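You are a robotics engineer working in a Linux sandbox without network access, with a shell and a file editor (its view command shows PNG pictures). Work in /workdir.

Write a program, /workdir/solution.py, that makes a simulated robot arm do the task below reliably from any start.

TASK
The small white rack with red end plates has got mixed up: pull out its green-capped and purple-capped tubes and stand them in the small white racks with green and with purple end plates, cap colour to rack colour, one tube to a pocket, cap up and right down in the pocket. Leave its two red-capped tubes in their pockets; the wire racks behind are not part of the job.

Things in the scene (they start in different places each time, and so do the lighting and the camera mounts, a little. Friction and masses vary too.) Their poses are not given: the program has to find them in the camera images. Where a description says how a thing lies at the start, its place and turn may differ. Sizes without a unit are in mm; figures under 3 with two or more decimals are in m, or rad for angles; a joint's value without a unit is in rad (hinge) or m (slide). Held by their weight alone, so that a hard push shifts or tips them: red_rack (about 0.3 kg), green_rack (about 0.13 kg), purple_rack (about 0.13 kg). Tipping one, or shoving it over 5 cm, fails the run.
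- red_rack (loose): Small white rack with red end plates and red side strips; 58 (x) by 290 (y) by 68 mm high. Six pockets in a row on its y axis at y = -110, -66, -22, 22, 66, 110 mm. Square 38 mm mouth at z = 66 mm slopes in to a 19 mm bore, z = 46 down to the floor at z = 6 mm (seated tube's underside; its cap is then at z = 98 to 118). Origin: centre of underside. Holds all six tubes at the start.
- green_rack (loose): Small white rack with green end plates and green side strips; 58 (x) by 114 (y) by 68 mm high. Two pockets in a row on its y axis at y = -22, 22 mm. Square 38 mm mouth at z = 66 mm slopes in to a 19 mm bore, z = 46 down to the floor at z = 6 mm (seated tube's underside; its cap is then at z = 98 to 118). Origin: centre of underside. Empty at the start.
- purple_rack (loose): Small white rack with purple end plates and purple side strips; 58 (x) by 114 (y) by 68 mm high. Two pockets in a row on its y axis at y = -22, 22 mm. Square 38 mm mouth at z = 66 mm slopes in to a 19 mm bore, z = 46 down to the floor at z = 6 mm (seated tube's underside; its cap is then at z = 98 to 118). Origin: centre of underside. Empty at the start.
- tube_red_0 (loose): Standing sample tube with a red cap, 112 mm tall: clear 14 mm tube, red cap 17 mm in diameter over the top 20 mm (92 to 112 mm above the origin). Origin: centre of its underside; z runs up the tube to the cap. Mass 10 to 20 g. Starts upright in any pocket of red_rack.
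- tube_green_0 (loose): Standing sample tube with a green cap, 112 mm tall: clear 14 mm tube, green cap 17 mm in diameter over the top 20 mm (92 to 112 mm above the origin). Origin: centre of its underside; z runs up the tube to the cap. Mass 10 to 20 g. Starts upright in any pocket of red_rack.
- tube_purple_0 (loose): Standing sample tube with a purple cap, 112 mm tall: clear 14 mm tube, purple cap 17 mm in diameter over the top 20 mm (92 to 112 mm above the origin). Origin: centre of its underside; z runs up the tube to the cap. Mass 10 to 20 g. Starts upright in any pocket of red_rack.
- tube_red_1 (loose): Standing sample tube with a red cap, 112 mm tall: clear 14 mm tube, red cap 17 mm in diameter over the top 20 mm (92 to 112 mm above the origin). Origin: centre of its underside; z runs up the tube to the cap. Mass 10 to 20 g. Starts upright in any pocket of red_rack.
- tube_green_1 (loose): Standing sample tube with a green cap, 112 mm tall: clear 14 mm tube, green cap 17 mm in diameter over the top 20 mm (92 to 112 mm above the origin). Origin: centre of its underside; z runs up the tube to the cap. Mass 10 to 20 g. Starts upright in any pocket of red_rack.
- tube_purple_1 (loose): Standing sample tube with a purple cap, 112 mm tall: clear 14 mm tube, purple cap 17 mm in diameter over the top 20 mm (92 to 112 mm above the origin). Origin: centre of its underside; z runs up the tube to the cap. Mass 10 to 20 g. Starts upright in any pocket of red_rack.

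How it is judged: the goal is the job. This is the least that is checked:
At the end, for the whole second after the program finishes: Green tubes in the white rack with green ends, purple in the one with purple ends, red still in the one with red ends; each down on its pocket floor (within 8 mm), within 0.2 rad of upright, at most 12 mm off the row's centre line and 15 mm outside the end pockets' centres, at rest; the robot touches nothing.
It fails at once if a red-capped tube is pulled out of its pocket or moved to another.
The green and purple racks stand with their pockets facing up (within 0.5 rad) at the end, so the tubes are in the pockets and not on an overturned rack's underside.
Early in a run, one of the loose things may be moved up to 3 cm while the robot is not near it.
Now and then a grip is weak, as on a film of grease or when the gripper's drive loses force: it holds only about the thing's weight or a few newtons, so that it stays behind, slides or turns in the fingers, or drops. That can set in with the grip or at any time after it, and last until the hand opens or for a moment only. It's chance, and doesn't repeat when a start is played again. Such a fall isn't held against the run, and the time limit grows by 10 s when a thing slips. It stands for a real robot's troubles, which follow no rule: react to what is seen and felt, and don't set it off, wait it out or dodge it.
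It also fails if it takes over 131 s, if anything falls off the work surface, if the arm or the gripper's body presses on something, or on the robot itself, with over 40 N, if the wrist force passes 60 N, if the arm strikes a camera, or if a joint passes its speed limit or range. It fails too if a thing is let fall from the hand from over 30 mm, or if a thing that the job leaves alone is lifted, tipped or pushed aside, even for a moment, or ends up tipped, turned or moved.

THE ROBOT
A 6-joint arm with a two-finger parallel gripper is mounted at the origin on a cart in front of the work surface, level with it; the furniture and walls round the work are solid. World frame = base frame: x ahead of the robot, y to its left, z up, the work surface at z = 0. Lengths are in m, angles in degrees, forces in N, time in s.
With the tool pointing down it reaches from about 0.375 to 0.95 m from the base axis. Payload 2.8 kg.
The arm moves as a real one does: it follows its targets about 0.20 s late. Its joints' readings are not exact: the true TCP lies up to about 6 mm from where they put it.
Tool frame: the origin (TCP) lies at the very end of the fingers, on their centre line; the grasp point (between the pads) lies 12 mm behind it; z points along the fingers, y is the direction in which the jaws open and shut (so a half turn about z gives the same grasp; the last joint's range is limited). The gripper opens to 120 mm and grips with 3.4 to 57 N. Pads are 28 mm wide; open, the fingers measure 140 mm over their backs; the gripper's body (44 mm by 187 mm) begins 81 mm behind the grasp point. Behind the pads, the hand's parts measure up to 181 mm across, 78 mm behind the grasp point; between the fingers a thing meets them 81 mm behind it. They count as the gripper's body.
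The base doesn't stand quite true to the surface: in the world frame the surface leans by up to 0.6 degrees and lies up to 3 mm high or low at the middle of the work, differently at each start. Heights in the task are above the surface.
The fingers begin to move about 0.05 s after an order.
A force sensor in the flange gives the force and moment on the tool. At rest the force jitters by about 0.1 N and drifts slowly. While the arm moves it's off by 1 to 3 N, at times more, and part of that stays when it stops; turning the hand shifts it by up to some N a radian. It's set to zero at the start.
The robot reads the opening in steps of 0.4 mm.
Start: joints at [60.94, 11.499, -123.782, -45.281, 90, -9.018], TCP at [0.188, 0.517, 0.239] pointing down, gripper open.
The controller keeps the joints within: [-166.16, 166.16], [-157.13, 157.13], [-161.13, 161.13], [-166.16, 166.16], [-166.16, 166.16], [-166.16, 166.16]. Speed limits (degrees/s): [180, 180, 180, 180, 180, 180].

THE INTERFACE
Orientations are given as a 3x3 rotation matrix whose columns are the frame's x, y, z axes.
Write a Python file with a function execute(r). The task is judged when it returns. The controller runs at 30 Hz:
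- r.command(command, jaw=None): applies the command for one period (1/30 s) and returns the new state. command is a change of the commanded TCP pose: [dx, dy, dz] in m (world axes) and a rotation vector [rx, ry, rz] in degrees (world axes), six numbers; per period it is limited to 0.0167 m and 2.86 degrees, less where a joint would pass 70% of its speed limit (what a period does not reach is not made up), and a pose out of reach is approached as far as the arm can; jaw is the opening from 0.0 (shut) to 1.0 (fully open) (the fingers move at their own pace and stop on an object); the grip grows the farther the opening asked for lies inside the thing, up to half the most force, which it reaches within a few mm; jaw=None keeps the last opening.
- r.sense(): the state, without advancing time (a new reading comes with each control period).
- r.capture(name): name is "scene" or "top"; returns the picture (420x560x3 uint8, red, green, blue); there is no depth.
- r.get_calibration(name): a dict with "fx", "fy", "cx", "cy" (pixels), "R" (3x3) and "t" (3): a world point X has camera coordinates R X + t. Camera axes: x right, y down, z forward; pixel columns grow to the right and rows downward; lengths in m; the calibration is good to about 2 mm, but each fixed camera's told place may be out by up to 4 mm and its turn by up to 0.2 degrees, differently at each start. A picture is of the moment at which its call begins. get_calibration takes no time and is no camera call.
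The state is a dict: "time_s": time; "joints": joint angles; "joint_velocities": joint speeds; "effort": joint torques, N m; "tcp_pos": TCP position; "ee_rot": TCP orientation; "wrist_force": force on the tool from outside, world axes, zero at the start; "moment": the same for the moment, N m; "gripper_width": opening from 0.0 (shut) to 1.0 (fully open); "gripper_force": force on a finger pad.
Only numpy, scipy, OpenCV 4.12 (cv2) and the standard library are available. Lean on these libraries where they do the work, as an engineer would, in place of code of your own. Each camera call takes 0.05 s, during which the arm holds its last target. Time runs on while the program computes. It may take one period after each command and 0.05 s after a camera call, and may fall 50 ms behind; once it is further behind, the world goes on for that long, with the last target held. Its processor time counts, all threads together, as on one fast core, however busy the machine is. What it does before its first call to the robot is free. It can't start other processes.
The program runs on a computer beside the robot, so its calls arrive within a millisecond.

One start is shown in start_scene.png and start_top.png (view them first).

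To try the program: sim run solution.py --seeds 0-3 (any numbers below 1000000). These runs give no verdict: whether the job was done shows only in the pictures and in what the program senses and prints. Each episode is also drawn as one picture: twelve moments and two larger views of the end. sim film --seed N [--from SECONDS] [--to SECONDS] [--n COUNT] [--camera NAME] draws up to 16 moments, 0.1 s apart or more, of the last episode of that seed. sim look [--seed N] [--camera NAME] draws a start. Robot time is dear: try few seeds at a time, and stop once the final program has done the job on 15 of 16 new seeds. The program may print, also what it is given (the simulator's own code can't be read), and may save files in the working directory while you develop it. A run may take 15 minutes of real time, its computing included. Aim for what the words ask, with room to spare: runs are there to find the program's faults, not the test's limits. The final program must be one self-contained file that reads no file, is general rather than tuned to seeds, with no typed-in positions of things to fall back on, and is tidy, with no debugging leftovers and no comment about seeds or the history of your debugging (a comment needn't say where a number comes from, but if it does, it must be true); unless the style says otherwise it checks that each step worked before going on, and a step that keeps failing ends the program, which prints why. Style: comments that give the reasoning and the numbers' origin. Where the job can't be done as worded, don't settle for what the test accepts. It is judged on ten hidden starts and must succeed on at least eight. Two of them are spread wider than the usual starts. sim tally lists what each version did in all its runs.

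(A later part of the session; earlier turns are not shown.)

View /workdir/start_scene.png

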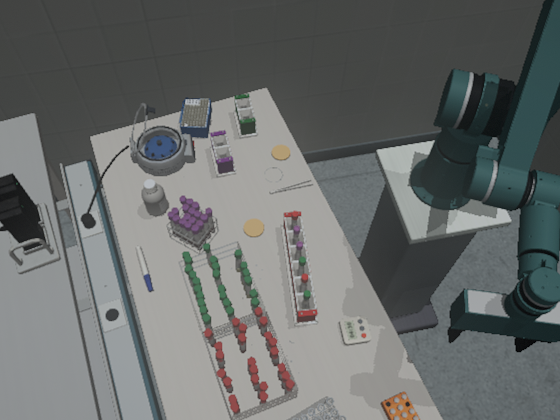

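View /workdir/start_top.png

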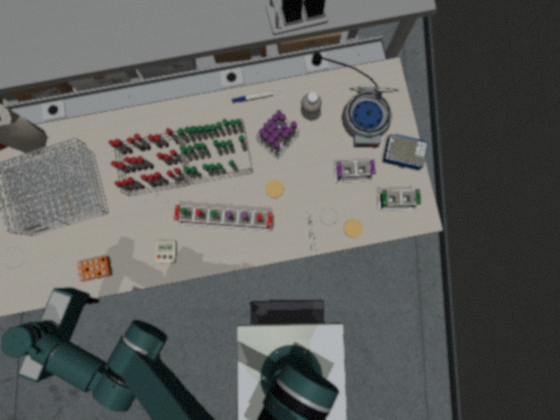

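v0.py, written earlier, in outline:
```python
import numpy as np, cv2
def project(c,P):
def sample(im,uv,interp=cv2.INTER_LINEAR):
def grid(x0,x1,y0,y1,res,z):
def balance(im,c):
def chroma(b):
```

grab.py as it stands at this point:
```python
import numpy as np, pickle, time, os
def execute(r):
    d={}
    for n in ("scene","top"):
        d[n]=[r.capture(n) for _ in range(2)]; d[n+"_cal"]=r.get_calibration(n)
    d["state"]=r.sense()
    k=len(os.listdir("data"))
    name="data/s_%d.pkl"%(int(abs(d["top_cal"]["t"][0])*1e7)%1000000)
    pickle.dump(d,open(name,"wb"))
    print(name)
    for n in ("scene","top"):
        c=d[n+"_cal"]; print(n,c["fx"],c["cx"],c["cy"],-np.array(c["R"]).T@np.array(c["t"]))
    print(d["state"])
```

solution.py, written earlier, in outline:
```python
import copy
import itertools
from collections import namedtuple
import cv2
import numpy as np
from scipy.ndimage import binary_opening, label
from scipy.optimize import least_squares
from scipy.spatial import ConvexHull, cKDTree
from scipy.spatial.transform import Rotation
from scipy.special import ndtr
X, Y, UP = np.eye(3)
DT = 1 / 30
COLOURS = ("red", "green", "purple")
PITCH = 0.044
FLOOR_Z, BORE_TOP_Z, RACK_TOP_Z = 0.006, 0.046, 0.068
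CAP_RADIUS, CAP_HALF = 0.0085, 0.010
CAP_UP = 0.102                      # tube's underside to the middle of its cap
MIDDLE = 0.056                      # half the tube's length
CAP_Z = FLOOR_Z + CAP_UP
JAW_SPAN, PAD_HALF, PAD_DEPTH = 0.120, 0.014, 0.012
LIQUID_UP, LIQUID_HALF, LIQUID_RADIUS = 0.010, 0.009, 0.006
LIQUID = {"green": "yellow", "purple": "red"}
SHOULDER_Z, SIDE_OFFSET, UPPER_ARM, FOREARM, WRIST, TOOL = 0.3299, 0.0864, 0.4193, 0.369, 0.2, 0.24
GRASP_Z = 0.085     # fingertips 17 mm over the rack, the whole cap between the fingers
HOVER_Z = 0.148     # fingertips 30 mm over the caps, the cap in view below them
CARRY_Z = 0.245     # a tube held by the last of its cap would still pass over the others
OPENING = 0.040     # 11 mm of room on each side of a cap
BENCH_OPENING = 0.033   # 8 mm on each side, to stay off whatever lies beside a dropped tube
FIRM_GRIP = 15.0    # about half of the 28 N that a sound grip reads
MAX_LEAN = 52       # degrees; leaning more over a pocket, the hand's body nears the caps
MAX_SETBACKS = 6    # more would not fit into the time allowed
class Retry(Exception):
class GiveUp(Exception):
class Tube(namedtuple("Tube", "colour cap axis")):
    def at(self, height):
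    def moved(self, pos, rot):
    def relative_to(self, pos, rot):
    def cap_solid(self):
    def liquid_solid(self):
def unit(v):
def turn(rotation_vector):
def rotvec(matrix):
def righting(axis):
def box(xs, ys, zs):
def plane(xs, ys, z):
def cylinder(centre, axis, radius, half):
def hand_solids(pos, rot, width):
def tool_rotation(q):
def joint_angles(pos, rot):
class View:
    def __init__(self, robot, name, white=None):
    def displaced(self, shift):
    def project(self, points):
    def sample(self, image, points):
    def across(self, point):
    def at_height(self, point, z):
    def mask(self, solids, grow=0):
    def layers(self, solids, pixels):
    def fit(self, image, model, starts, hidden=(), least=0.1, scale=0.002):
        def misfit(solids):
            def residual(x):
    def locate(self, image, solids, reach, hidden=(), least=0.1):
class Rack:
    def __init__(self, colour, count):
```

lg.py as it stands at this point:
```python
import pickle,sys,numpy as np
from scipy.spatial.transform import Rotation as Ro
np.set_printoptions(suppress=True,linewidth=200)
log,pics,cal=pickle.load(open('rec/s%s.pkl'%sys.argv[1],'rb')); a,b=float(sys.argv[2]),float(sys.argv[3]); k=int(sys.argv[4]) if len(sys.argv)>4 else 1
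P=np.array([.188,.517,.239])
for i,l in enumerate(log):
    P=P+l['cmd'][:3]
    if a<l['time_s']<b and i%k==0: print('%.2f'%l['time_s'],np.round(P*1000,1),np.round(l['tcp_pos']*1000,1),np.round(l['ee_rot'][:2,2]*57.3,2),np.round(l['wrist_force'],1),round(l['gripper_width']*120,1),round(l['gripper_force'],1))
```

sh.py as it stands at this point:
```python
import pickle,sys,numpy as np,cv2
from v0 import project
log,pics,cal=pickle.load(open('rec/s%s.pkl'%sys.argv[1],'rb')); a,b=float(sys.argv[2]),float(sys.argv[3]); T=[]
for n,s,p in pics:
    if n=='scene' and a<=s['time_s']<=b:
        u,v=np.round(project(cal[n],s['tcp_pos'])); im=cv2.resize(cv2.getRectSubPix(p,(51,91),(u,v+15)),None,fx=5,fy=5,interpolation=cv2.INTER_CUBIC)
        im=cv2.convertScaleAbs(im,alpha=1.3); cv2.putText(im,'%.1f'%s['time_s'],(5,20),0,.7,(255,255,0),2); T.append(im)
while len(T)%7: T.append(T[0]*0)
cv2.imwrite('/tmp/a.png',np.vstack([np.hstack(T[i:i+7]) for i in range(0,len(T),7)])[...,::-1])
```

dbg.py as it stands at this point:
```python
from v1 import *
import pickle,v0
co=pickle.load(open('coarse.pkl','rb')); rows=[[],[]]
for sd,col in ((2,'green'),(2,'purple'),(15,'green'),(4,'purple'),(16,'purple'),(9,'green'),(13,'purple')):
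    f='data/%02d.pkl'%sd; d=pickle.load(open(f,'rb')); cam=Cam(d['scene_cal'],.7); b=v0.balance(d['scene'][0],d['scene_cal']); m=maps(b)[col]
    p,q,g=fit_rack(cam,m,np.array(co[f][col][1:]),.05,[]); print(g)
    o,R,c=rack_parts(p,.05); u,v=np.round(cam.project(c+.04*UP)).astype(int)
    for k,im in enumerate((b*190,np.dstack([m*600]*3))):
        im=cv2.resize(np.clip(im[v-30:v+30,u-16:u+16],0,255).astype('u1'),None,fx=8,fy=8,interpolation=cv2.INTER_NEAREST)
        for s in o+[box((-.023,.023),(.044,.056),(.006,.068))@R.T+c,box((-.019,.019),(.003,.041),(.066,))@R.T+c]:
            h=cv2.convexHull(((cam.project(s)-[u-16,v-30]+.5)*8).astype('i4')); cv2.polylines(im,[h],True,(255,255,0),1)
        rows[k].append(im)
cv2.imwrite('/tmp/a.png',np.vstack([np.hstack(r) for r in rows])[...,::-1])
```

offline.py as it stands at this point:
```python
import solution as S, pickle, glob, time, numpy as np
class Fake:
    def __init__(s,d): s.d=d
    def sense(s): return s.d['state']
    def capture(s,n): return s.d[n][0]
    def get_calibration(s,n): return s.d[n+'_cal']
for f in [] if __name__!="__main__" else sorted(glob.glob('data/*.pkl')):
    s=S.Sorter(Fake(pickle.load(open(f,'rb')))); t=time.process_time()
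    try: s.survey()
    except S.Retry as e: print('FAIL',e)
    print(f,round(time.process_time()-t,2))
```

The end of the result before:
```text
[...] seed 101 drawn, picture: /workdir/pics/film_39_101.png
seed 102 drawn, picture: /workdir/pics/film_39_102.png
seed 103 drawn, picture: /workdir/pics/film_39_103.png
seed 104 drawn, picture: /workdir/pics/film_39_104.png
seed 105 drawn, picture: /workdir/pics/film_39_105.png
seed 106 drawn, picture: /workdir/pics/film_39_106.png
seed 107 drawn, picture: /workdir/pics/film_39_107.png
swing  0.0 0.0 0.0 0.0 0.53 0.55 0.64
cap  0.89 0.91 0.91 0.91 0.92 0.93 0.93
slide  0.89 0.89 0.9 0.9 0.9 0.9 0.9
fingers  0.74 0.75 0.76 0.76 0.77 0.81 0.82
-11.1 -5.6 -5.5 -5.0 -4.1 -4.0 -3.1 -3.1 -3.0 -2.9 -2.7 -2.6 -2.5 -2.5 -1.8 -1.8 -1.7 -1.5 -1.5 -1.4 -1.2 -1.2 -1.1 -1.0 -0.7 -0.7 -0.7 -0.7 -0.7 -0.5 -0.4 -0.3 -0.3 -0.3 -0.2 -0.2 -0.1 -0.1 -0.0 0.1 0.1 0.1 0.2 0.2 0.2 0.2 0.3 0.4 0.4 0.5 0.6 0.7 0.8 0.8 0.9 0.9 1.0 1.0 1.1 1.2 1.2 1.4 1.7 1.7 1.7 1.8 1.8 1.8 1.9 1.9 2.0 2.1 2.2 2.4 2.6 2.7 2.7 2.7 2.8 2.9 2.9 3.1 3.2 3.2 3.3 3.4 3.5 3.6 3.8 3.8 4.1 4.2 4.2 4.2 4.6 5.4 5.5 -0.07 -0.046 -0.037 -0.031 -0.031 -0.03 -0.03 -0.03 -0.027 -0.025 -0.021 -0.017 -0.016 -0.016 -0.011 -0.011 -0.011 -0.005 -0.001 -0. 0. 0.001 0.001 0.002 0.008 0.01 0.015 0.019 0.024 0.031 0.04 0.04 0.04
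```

```bash
cd /workdir; cat > shove.py <<'E'
import re,sys,numpy as np
for blk in re.split(r'(?m)^(?=seed \d+: )',open(sys.argv[1] if len(sys.argv)>1 else 'last.log').read())[1:]:
    o=blk.split(':')[0]
    for c in('red','green','purple'):
        P=np.array([[float(v) for v in m.split()] for m in re.findall(r'  rack %s \[(.*?)\]'%c,blk)])
        o+='  %s %s'%(c,np.round((P[-1]-P[2])*[1000,1000,57.3],1))
    print(o)
E
python3 shove.py; awk '/^seed 104/,/^seed 106/' last.log | grep -v -E "pockets|search|  rack" ; grep -B8 -E "swing.* 0.0$" last.log | grep -E "swing|rack"
cat > ends.py <<'E'
import pickle,sys,numpy as np,cv2
from v0 import project
T=[]
for sd in sys.argv[1:]:
    log,pics,cal=pickle.load(open('rec/s%s.pkl'%sd,'rb')); p=[p for n,s,p in pics if n=='scene'][-1]
    u,v=np.round(project(cal['scene'],np.array([.52,0.04,0.05]))); im=cv2.resize(cv2.getRectSubPix(p,(181,281),(u+10,v)),None,fx=2.5,fy=2.5,interpolation=cv2.INTER_CUBIC); cv2.putText(im,sd,(5,25),0,.8,(255,255,0),2); T.append(im)
while len(T)%4: T.append(T[0]*0)
cv2.imwrite('/tmp/a.png',np.vstack([np.hstack(T[i:i+4]) for i in range(0,len(T),4)])[...,::-1])
E
python3 ends.py $(seq 100 107)
```

View /tmp/a.png

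```text
seed 100  red [-1.4  0.4  0.1]  green [-0.1  0.1 -0.2]  purple [-0.1 -0.3 -0.1]
seed 101  red [-0.7  0.2 -0.5]  green [0. 0. 0.]  purple [ 2.3 -4.3  0.2]
seed 102  red [-0.6  0.3 -0.1]  green [-0.1  0.3  0.1]  purple [0.1 4.8 0.7]
seed 103  red [ 0.1  0.2 -0. ]  green [ 0.1 -0.4  0. ]  purple [ 0.1 -0.4  0.2]
seed 104  red [-0.9  0.3  0.1]  green [0. 3. 0.]  purple [-0.2  3.8  0. ]
seed 105  red [-1.7  0.   0. ]  green [0.1 0.9 0.2]  purple [ 0.6 -3.6 -0.4]
seed 106  red [-3.   0.2  0.2]  green [0.3 1.1 0. ]  purple [-0.2 -0.2 -0.3]
seed 107  red [-2.2  0.   0.4]  green [-0.1 -0.2 -0.1]  purple [ 0.5  2.7 -0. ]
seed 104: ran (67.86 s, 2.59 s of it while the program computed)
  peaks (forces smoothed over 0.04 s; joint_speed as a share of its limit): {'wrist_N': 9.59, 'joint_speed': 0.43}
  printed:
    REC rec/552306.pkl
      0.0 s: red rack ['green', 'red', 'red', 'purple', 'green', 'purple'], green rack [None, None], purple rack [None, None]
      0.0 s: taking a green tube from pocket 0 of the red rack
       fingers [ 1.5 -2.3  1.2] 0.92
       cap [ 0.4 -1.8  1. ] 0.93
       fingers [ 0.3 -2.6  1.7] 0.87
       slide 1.4 0.98
       fingers [ 1.6 -4.7  3.8] 0.92
       slide -5.0 0.96
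       fingers [ 2.2 -3.8  2.8] 0.87
       slide -3.1 0.94
       swing [ 0.024 -0.008] 0.89
       felt 1.9 [ 0.  -0.9 -0.7] 3.0
     16.5 s: taking a purple tube from pocket 3 of the red rack
       fingers [ 1.  -0.5  1.2] 0.9
       cap [-0.  -1.2  0.6] 0.93
       fingers [ 0.6 -0.4  1.2] 0.93
       slide 4.2 0.99
       fingers [ 1.6 -1.4  2.1] 0.87
       slide 1.0 0.92
       fingers [ 1.9 -2.3  2.7] 0.91
       slide -11.1 0.99
       swing [-0.046 -0.01 ] 0.65
       felt -5.7 [ 0.3  0.3 -0.1] -3.7
     31.9 s: taking a green tube from pocket 4 of the red rack
       fingers [0.9 0.  1.7] 0.89
       cap [ 0.8 -0.1 -0.1] 0.91
       fingers [0.6 0.2 1.7] 0.94
       slide 4.2 0.99
       fingers [ 1.9 -1.6  3.4] 0.91
       slide 1.8 0.97
       fingers [ 2.3 -3.8  5.5] 0.86
       slide -2.7 0.95
       swing [0.008 0.002] 0.65
       felt 0.4 [-0.6 -1.1 -0.7] 0.5
     47.8 s: taking a purple tube from pocket 5 of the red rack
       fingers [1.  1.2 3.3] 0.91
       cap [ 0.2  0.5 -0.3] 0.91
       fingers [0.5 1.3 3.4] 0.93
       slide 4.6 0.99
       fingers [ 1.9 -1.   5.4] 0.9
       slide -0.4 0.92
       fingers [ 2.3 -0.7  5.1] 0.88
       slide 0.2 0.92
       swing [-0.037 -0.003] 0.55
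       felt -1.2 [-0.6 -0.  -0.4] -1.2
     66.1 s: red rack [None, 'red', 'red', None, None, None], green rack ['green', 'green'], purple rack ['purple', 'purple']
     66.1 s: all four tubes stand in the racks of their colour
seed 105: ran (75.88 s, 2.53 s of it while the program computed)
  peaks (forces smoothed over 0.04 s; joint_speed as a share of its limit): {'wrist_N': 10.68, 'joint_speed': 0.53}
  printed:
    REC rec/764234.pkl
      0.0 s: red rack ['red', 'green', 'purple', 'red', 'green', 'purple'], green rack [None, None], purple rack [None, None]
      0.0 s: taking a green tube from pocket 1 of the red rack
       fingers [ 1.9 -4.2  2.1] 0.94
       cap [ 0.2 -0.5  0.3] 0.96
       fingers [ 0.8 -5.3  3. ] 0.81
       slide 2.2 0.99
       fingers [ 2.6 -6.6  4. ] 0.75
       slide -0.2 0.95
       fingers [ 3.3 -5.4  3. ] 0.74
       slide 0.6 0.98
       swing [ 0.001 -0.009] 0.82
       felt -0.0 [-0.7 -0.1 -0.6] 2.0
     16.0 s: taking a purple tube from pocket 2 of the red rack
       fingers [ 1.4 -3.9  2.5] 0.95
       cap [ 0.3  0.1 -0.1] 0.95
       fingers [ 0.2 -5.   3.4] 0.91
       slide 2.9 0.99
       fingers [ 2.9 -7.7  5.7] 0.95
       slide 3.1 0.96
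       fingers [ 3.  -7.7  5.6] 0.92
       slide 3.6 0.92
       swing [-0.031  0.   ] 0.72
       felt 3.6 [-0.2  0.   1.1] 3.7
     31.0 s: taking a green tube from pocket 4 of the red rack
       fingers [ 1.3 -1.9  3.2] 0.97
       cap [ 0.3 -0.8  0.3] 0.94
     36.9 s: the grip is weak or the tube has slid: putting it back for a new hold
       felt 5.3 [ 0.4 -0.6  0.6] 6.9
       fingers [ 1.4 -1.8  3.1] 0.98
       cap [-1.  -0.1  0.2] 0.95
       fingers [-0.  -2.7  3.9] 0.85
       slide 0.9 0.99
       fingers [ 2.2 -5.7  6.2] 0.76
       slide -0.3 0.95
       fingers [ 3.4 -5.9  6.2] 0.76
       slide -1.8 0.94
       swing [ 0.015 -0.005] 0.95
       felt 2.8 [-0.5  0.   0.3] 4.8
     55.0 s: taking a purple tube from pocket 5 of the red rack
       fingers [ 1.3 -1.   4.6] 0.97
       cap [ 0.4  1.4 -0.6] 0.96
       fingers [-0.2 -2.1  5.4] 0.94
       slide 2.9 0.99
       fingers [ 3.5 -5.8  8.6] 0.94
       slide 2.8 0.93
       fingers [ 3.9 -5.9  8.7] 0.93
       slide 1.9 0.97
       swing [-0.03  -0.008] 0.53
       felt 4.8 [-0.1 -0.2  0.2] 4.9
     74.1 s: red rack ['red', None, None, 'red', None, None], green rack ['green', 'green'], purple rack ['purple', 'purple']
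     74.1 s: all four tubes stand in the racks of their colour
seed 106: ran (70.52 s, 2.55 s of it while the program computed)
seed 104 drawn, picture: /workdir/pics/film_39_104.png
seed 105 drawn, picture: /workdir/pics/film_39_105.png
seed 106 drawn, picture: /workdir/pics/film_39_106.png
       rack purple [ 0.5654 -0.2074 -0.2088] 0.95
       swing [0.04 0.  ] 0.0
       rack purple [ 0.4955 -0.3078 -0.1462] 0.81
       swing [-0.  0.] 0.0
       rack green [ 0.4541 -0.226  -0.3068] 0.94
       swing [0.04 0.  ] 0.0
       rack purple [ 0.5387 -0.3851 -0.2703] 0.95
       swing [0.04 0.  ] 0.0
```

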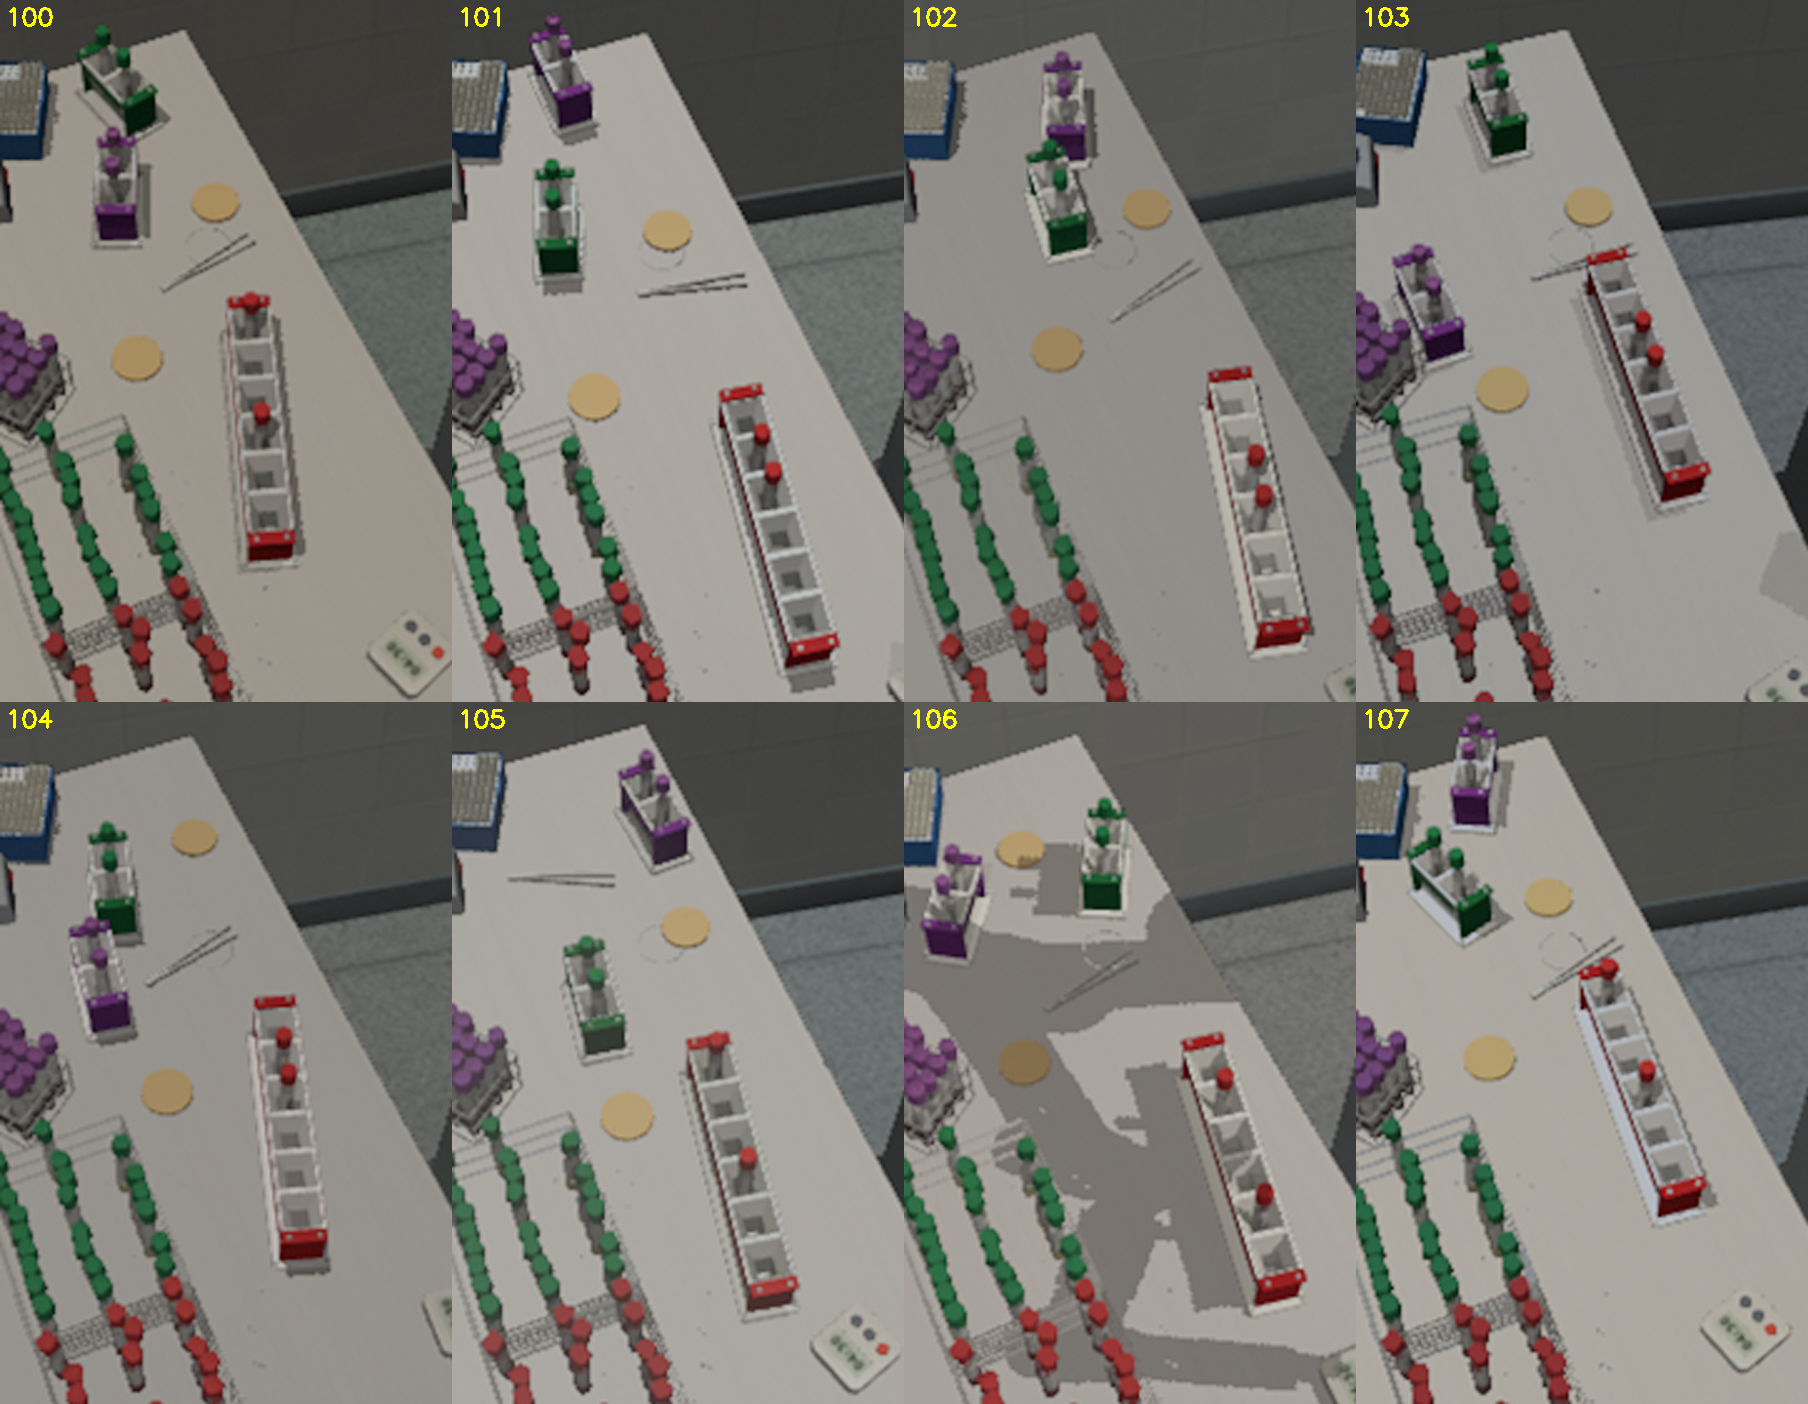

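```bash
cd /workdir; sim run grab.py --seeds 200-247 > grab2.log; python3 - <<'E'
import re,os
for seed,f in re.findall(r'seed (\d+):.*?(data/s_\d+.pkl)',open('grab2.log').read(),re.S):
    if os.path.exists(f): os.rename(f,'data/%02d.pkl'%int(seed))
E
cat > stress.py <<'E'
import solution as S,pickle,numpy as np,glob,io,contextlib,re,sys
from offline import Fake
from multiprocessing import Pool
np.set_printoptions(suppress=True,linewidth=200)
def one(f):
    o=io.StringIO(); rng=np.random.default_rng(0); line=f[5:-4]
    with contextlib.redirect_stdout(o):
        s=S.Sorter(Fake(pickle.load(open(f,'rb'))))
        try: s.survey()
        except S.Retry as e: return line+' FAIL '+str(e)
        t=o.getvalue(); line+=' search %s q %s'%(min(re.findall(r'search \w+ (\S+)',t)),min(re.findall(r'rack \w+ \[.*\] (\S+)',t)))
        if s.missing() or len(s.misplaced())!=4 or any(s.racks['green'].tubes+s.racks['purple'].tubes): line+=' BADTUBES'
        line+=' red %s'%np.round(s.racks['red'].pose,2)
        for c in('green','purple'):
            r=s.racks[c]; p=r.pose; worst=0
            for a in np.arange(6):
                r.pose=p+[.03*np.cos(a),.03*np.sin(a),.12*(-1)**a]
                try: (s.track(r,s.views[0],.036) if hasattr(s,'track') else r.refine(s.views[0],reach=.036)); worst=max(worst,np.linalg.norm((r.pose-p)[:2]))
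                except S.Retry: worst=9
            r.pose=p; line+=' %s %s %.1f'%(c[0],np.round(p,2),worst*1000)
    return line
if __name__=='__main__':
    for l in Pool(4).map(one,sorted(glob.glob('data/*.pkl'))): print(l)
E
OMP_NUM_THREADS=1 OPENBLAS_NUM_THREADS=1 python3 stress.py; python3 sh.py 104 17 32
```

View /tmp/a.png

```text
00 search 0.75 q 0.9 red [ 0.46  0.05 -0.18] g [ 0.61 -0.02  0.22] 0.0 p [ 0.53 -0.36 -0.49] 0.0
01 search 0.86 q 0.81 red [0.39 0.28 0.17] g [ 0.6  -0.04 -0.08] 0.0 p [ 0.55 -0.24  0.04] 0.0
02 search 0.88 q 0.9 red [ 0.44  0.14 -0.14] g [ 0.63 -0.08 -0.44] 0.0 p [ 0.51 -0.33 -0.35] 0.0
03 search 0.86 q 0.92 red [0.47 0.11 0.03] g [ 0.66 -0.11 -0.34] 0.0 p [ 0.56 -0.3   0.01] 0.1
04 search 0.8 q 0.88 red [ 0.49  0.23 -0.15] g [ 0.61 -0.17 -0.32] 0.0 p [ 0.52 -0.37 -0.02] 0.0
05 search 0.85 q 0.84 red [ 0.45  0.29 -0.07] g [ 0.54 -0.33 -0.45] 0.0 p [ 0.64 -0.19 -0.25] 0.0
06 search 0.88 q 0.79 red [ 0.48  0.23 -0.04] g [ 0.54 -0.19 -0.16] 0.0 p [ 0.67 -0.13  0.35] 0.0
07 search 0.94 q 0.89 red [ 0.44  0.16 -0.1 ] g [ 0.59 -0.04  0.32] 0.0 p [ 0.52 -0.26 -0.21] 0.0
08 search 0.93 q 0.89 red [0.48 0.26 0.1 ] g [ 0.57 -0.28 -0.12] 0.2 p [ 0.64 -0.08 -0.24] 0.1
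09 search 0.83 q 0.85 red [0.52 0.22 0.1 ] g [ 0.56 -0.26  0.42] 0.1 p [ 0.63 -0.11 -0.43] 0.0
10 search 0.83 q 0.91 red [ 0.5   0.12 -0.13] g [ 0.58 -0.09  0.34] 0.0 p [ 0.52 -0.34 -0.15] 0.0
11 search 0.83 q 0.9 red [ 0.49  0.05 -0.17] g [ 0.58 -0.26 -0.37] 0.0 p [ 0.62 -0.11  0.02] 0.0
12 search 0.89 q 0.83 red [ 0.39  0.31 -0.12] g [ 0.64 -0.12 -0.39] 0.0 p [ 0.54 -0.35  0.04] 0.1
13 search 0.85 q 0.93 red [ 0.44  0.14 -0.09] g [ 0.56 -0.03 -0.49] 0.0 p [ 0.45 -0.24  0.32] 0.0
14 search 0.9 q 0.88 red [0.49 0.27 0.13] g [ 0.54 -0.32  0.21] 0.0 p [ 0.58 -0.12 -0.43] 0.0
15 search 0.84 q 0.86 red [ 0.42  0.3  -0.16] g [ 0.49 -0.38 -0.15] 0.1 p [ 0.65 -0.11  0.34] 0.0
16 search 0.93 q 0.81 red [ 0.42  0.23 -0.06] g [ 0.58 -0.12  0.35] 0.0 p [ 0.52 -0.25  0.19] 0.0
17 search 0.87 q 0.9 red [ 0.47  0.21 -0.04] g [ 0.52 -0.32  0.11] 0.0 p [ 0.56 -0.17  0.11] 0.1
200 search 0.87 q 0.88 red [ 0.48  0.18 -0.12] g [ 0.54 -0.38 -0.13] 0.2 p [ 0.64 -0.18 -0.26] 0.0
201 search 0.89 q 0.86 red [0.45 0.05 0.03] g [ 0.52 -0.37  0.04] 0.0 p [ 0.58 -0.14  0.06] 0.0
202 search 0.82 q 0.84 red [0.44 0.19 0.07] g [ 0.61 -0.17  0.33] 0.0 p [ 0.53 -0.23  0.28] 0.2
203 search 0.82 q 0.88 red [ 0.49  0.25 -0.1 ] g [ 0.48 -0.31 -0.06] 0.1 p [ 0.58 -0.01 -0.38] 0.1
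204 search 0.81 q 0.81 red [ 0.43  0.21 -0.1 ] g [ 0.53 -0.35 -0.23] 0.1 p [ 0.62 -0.15 -0.45] 0.1
205 search 0.86 q 0.84 red [ 0.44  0.09 -0.11] g [ 0.52 -0.31 -0.4 ] 0.0 p [ 0.63 -0.16  0.11] 0.0
206 search 0.86 q 0.88 red [ 0.48  0.15 -0.07] g [ 0.58 -0.18  0.35] 0.1 p [ 0.54 -0.32  0.44] 0.0
207 search 0.89 q 0.84 red [0.47 0.1  0.02] g [ 0.58 -0.21 -0.21] 0.0 p [ 0.55 -0.36  0.09] 0.0
208 search 0.87 q 0.87 red [0.49 0.11 0.02] g [ 0.59 -0.15  0.45] 0.1 p [ 0.55 -0.28  0.41] 0.1
209 search 0.83 q 0.9 red [ 0.43  0.24 -0.17] g [ 0.52 -0.24  0.22] 0.0 p [ 0.47 -0.4   0.45] 0.0
210 search 0.84 q 0.9 red [0.48 0.1  0.04] g [ 0.58 -0.11 -0.04] 0.1 p [ 0.48 -0.37  0.44] 0.0
211 search 0.84 q 0.89 red [0.47 0.11 0.05] g [ 0.51 -0.24  0.06] 0.0 p [ 0.64 -0.14 -0.34] 0.0
212 search 0.85 q 0.92 red [0.47 0.19 0.1 ] g [ 0.58 -0.22  0.12] 0.0 p [ 0.52 -0.38  0.49] 0.0
213 search 0.86 q 0.9 red [ 0.51  0.12 -0.04] g [ 0.49 -0.29 -0.42] 0.1 p [ 0.65 -0.12  0.3 ] 0.0
214 search 0.93 q 0.89 red [0.43 0.22 0.15] g [ 0.68 -0.12 -0.48] 0.0 p [ 0.53 -0.37 -0.28] 0.0
215 search 0.85 q 0.91 red [0.45 0.14 0.12] g [ 0.52 -0.32  0.08] 0.0 p [ 0.64 -0.17 -0.27] 0.0
216 search 0.83 q 0.91 red [0.5  0.28 0.04] g [ 0.64 -0.15 -0.03] 0.0 p [ 0.54 -0.33 -0.06] 0.0
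217 search 0.92 q 0.91 red [0.45 0.07 0.06] g [ 0.56 -0.16  0.22] 0.0 p [ 0.52 -0.32  0.21] 0.1
218 search 0.89 q 0.81 red [0.45 0.26 0.05] g [ 0.62 -0.17 -0.37] 0.0 p [ 0.49 -0.26 -0.01] 0.0
219 search 0.89 q 0.89 red [0.47 0.09 0.18] g [ 0.58 -0.09 -0.33] 0.0 p [ 0.49 -0.32 -0.47] 0.0
220 search 0.91 q 0.87 red [0.45 0.05 0.15] g [ 0.69 -0.11  0.48] 0.0 p [ 0.47 -0.36 -0.24] 0.1
221 search 0.88 q 0.9 red [0.52 0.09 0.06] g [ 0.56 -0.34 -0.29] 0.0 p [ 0.61 -0.2   0.41] 0.1
222 search 0.88 q 0.89 red [0.42 0.11 0.13] g [ 0.56 -0.31  0.03] 0.0 p [ 0.65 -0.09 -0.41] 0.0
223 search 0.88 q 0.81 red [ 0.46  0.27 -0.07] g [ 0.63 -0.08  0.14] 0.1 p [ 0.53 -0.26  0.41] 0.0
224 search 0.85 q 0.93 red [ 0.45  0.19 -0.13] g [ 0.53 -0.3   0.43] 0.0 p [ 0.66 -0.11  0.43] 0.2
225 search 0.88 q 0.86 red [ 0.44  0.08 -0.1 ] g [ 0.49 -0.36  0.23] 0.0 p [ 0.53 -0.16 -0.44] 0.1
226 search 0.86 q 0.89 red [0.48 0.18 0.12] g [ 0.51 -0.39 -0.44] 0.0 p [ 0.58 -0.05  0.08] 0.0
227 search 0.84 q 0.89 red [ 0.45  0.17 -0.04] g [ 0.6  -0.09  0.47] 0.0 p [ 0.56 -0.23  0.41] 0.1
228 search 0.85 q 0.92 red [ 0.46  0.09 -0.08] g [ 0.56 -0.24  0.46] 0.1 p [ 0.67 -0.11 -0.1 ] 9000.0
229 search 0.85 q 0.9 red [ 0.42  0.26 -0.07] g [ 0.5  -0.24 -0.15] 0.1 p [ 0.59  0.   -0.49] 0.0
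230 search 0.92 q 0.89 red [0.5  0.25 0.18] g [ 0.6  -0.09  0.4 ] 0.0 p [ 0.57 -0.28 -0.42] 0.0
231 search 0.86 q 0.82 red [ 0.41  0.26 -0.03] g [ 0.58 -0.04 -0.36] 0.0 p [ 0.46 -0.33  0.35] 0.0
232 search 0.88 q 0.82 red [ 0.44  0.07 -0.08] g [ 0.5  -0.39 -0.13] 0.0 p [ 0.56 -0.23  0.29] 0.0
233 search 0.86 q 0.85 red [ 0.5   0.2  -0.02] g [ 0.59 -0.28 -0.12] 0.1 p [ 0.67 -0.09  0.31] 9000.0
234 search 0.88 q 0.88 red [ 0.42  0.23 -0.07] g [ 0.63 -0.1  -0.33] 0.0 p [ 0.49 -0.36  0.37] 0.0
235 search 0.81 q 0.9 red [ 0.44  0.22 -0.14] g [ 0.68 -0.12 -0.14] 0.0 p [ 0.54 -0.31  0.05] 0.0
236 search 0.94 q 0.88 red [0.49 0.11 0.08] g [ 0.44 -0.2   0.08] 0.0 p [ 0.64 -0.17 -0.15] 0.0
237 search 0.85 q 0.87 red [0.51 0.14 0.11] g [ 0.57 -0.34 -0.25] 0.0 p [ 0.65 -0.12 -0.47] 0.0
238 search 0.85 q 0.88 red [0.49 0.28 0.04] g [ 0.52 -0.33 -0.15] 0.1 p [ 0.61 -0.17 -0.21] 0.0
239 search 0.91 q 0.91 red [ 0.46  0.12 -0.03] g [ 0.58 -0.23 -0.44] 0.0 p [ 0.64 -0.09 -0.44] 0.0
240 search 0.87 q 0.9 red [ 0.42  0.07 -0.03] g [ 0.56 -0.25  0.22] 0.0 p [ 0.66 -0.11 -0.2 ] 0.0
241 search 0.84 q 0.89 red [ 0.44  0.15 -0.02] g [ 0.63 -0.18 -0.02] 0.1 p [ 0.52 -0.36  0.12] 0.0
242 search 0.84 q 0.89 red [ 0.49  0.19 -0.14] g [ 0.56 -0.27  0.13] 0.2 p [ 0.63 -0.1  -0.18] 0.0
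243 search 0.88 q 0.89 red [0.51 0.21 0.15] g [ 0.53 -0.32  0.25] 0.0 p [ 0.6  -0.13  0.43] 0.0
244 search 0.88 q 0.89 red [0.42 0.05 0.06] g [ 0.57 -0.06 -0.35] 0.0 p [ 0.54 -0.37 -0.13] 0.2
245 search 0.88 q 0.84 red [ 0.48  0.22 -0.14] g [ 0.59 -0.28 -0.23] 0.1 p [ 0.64 -0.11 -0.18] 0.0
246 search 0.83 q 0.82 red [0.4  0.21 0.08] g [ 0.55 -0.1   0.47] 0.0 p [ 0.51 -0.31 -0.26] 0.0
247 search 0.87 q 0.91 red [0.52 0.2  0.03] g [ 0.44 -0.22  0.25] 0.0 p [ 0.66 -0.12 -0.01] 9000.0
```

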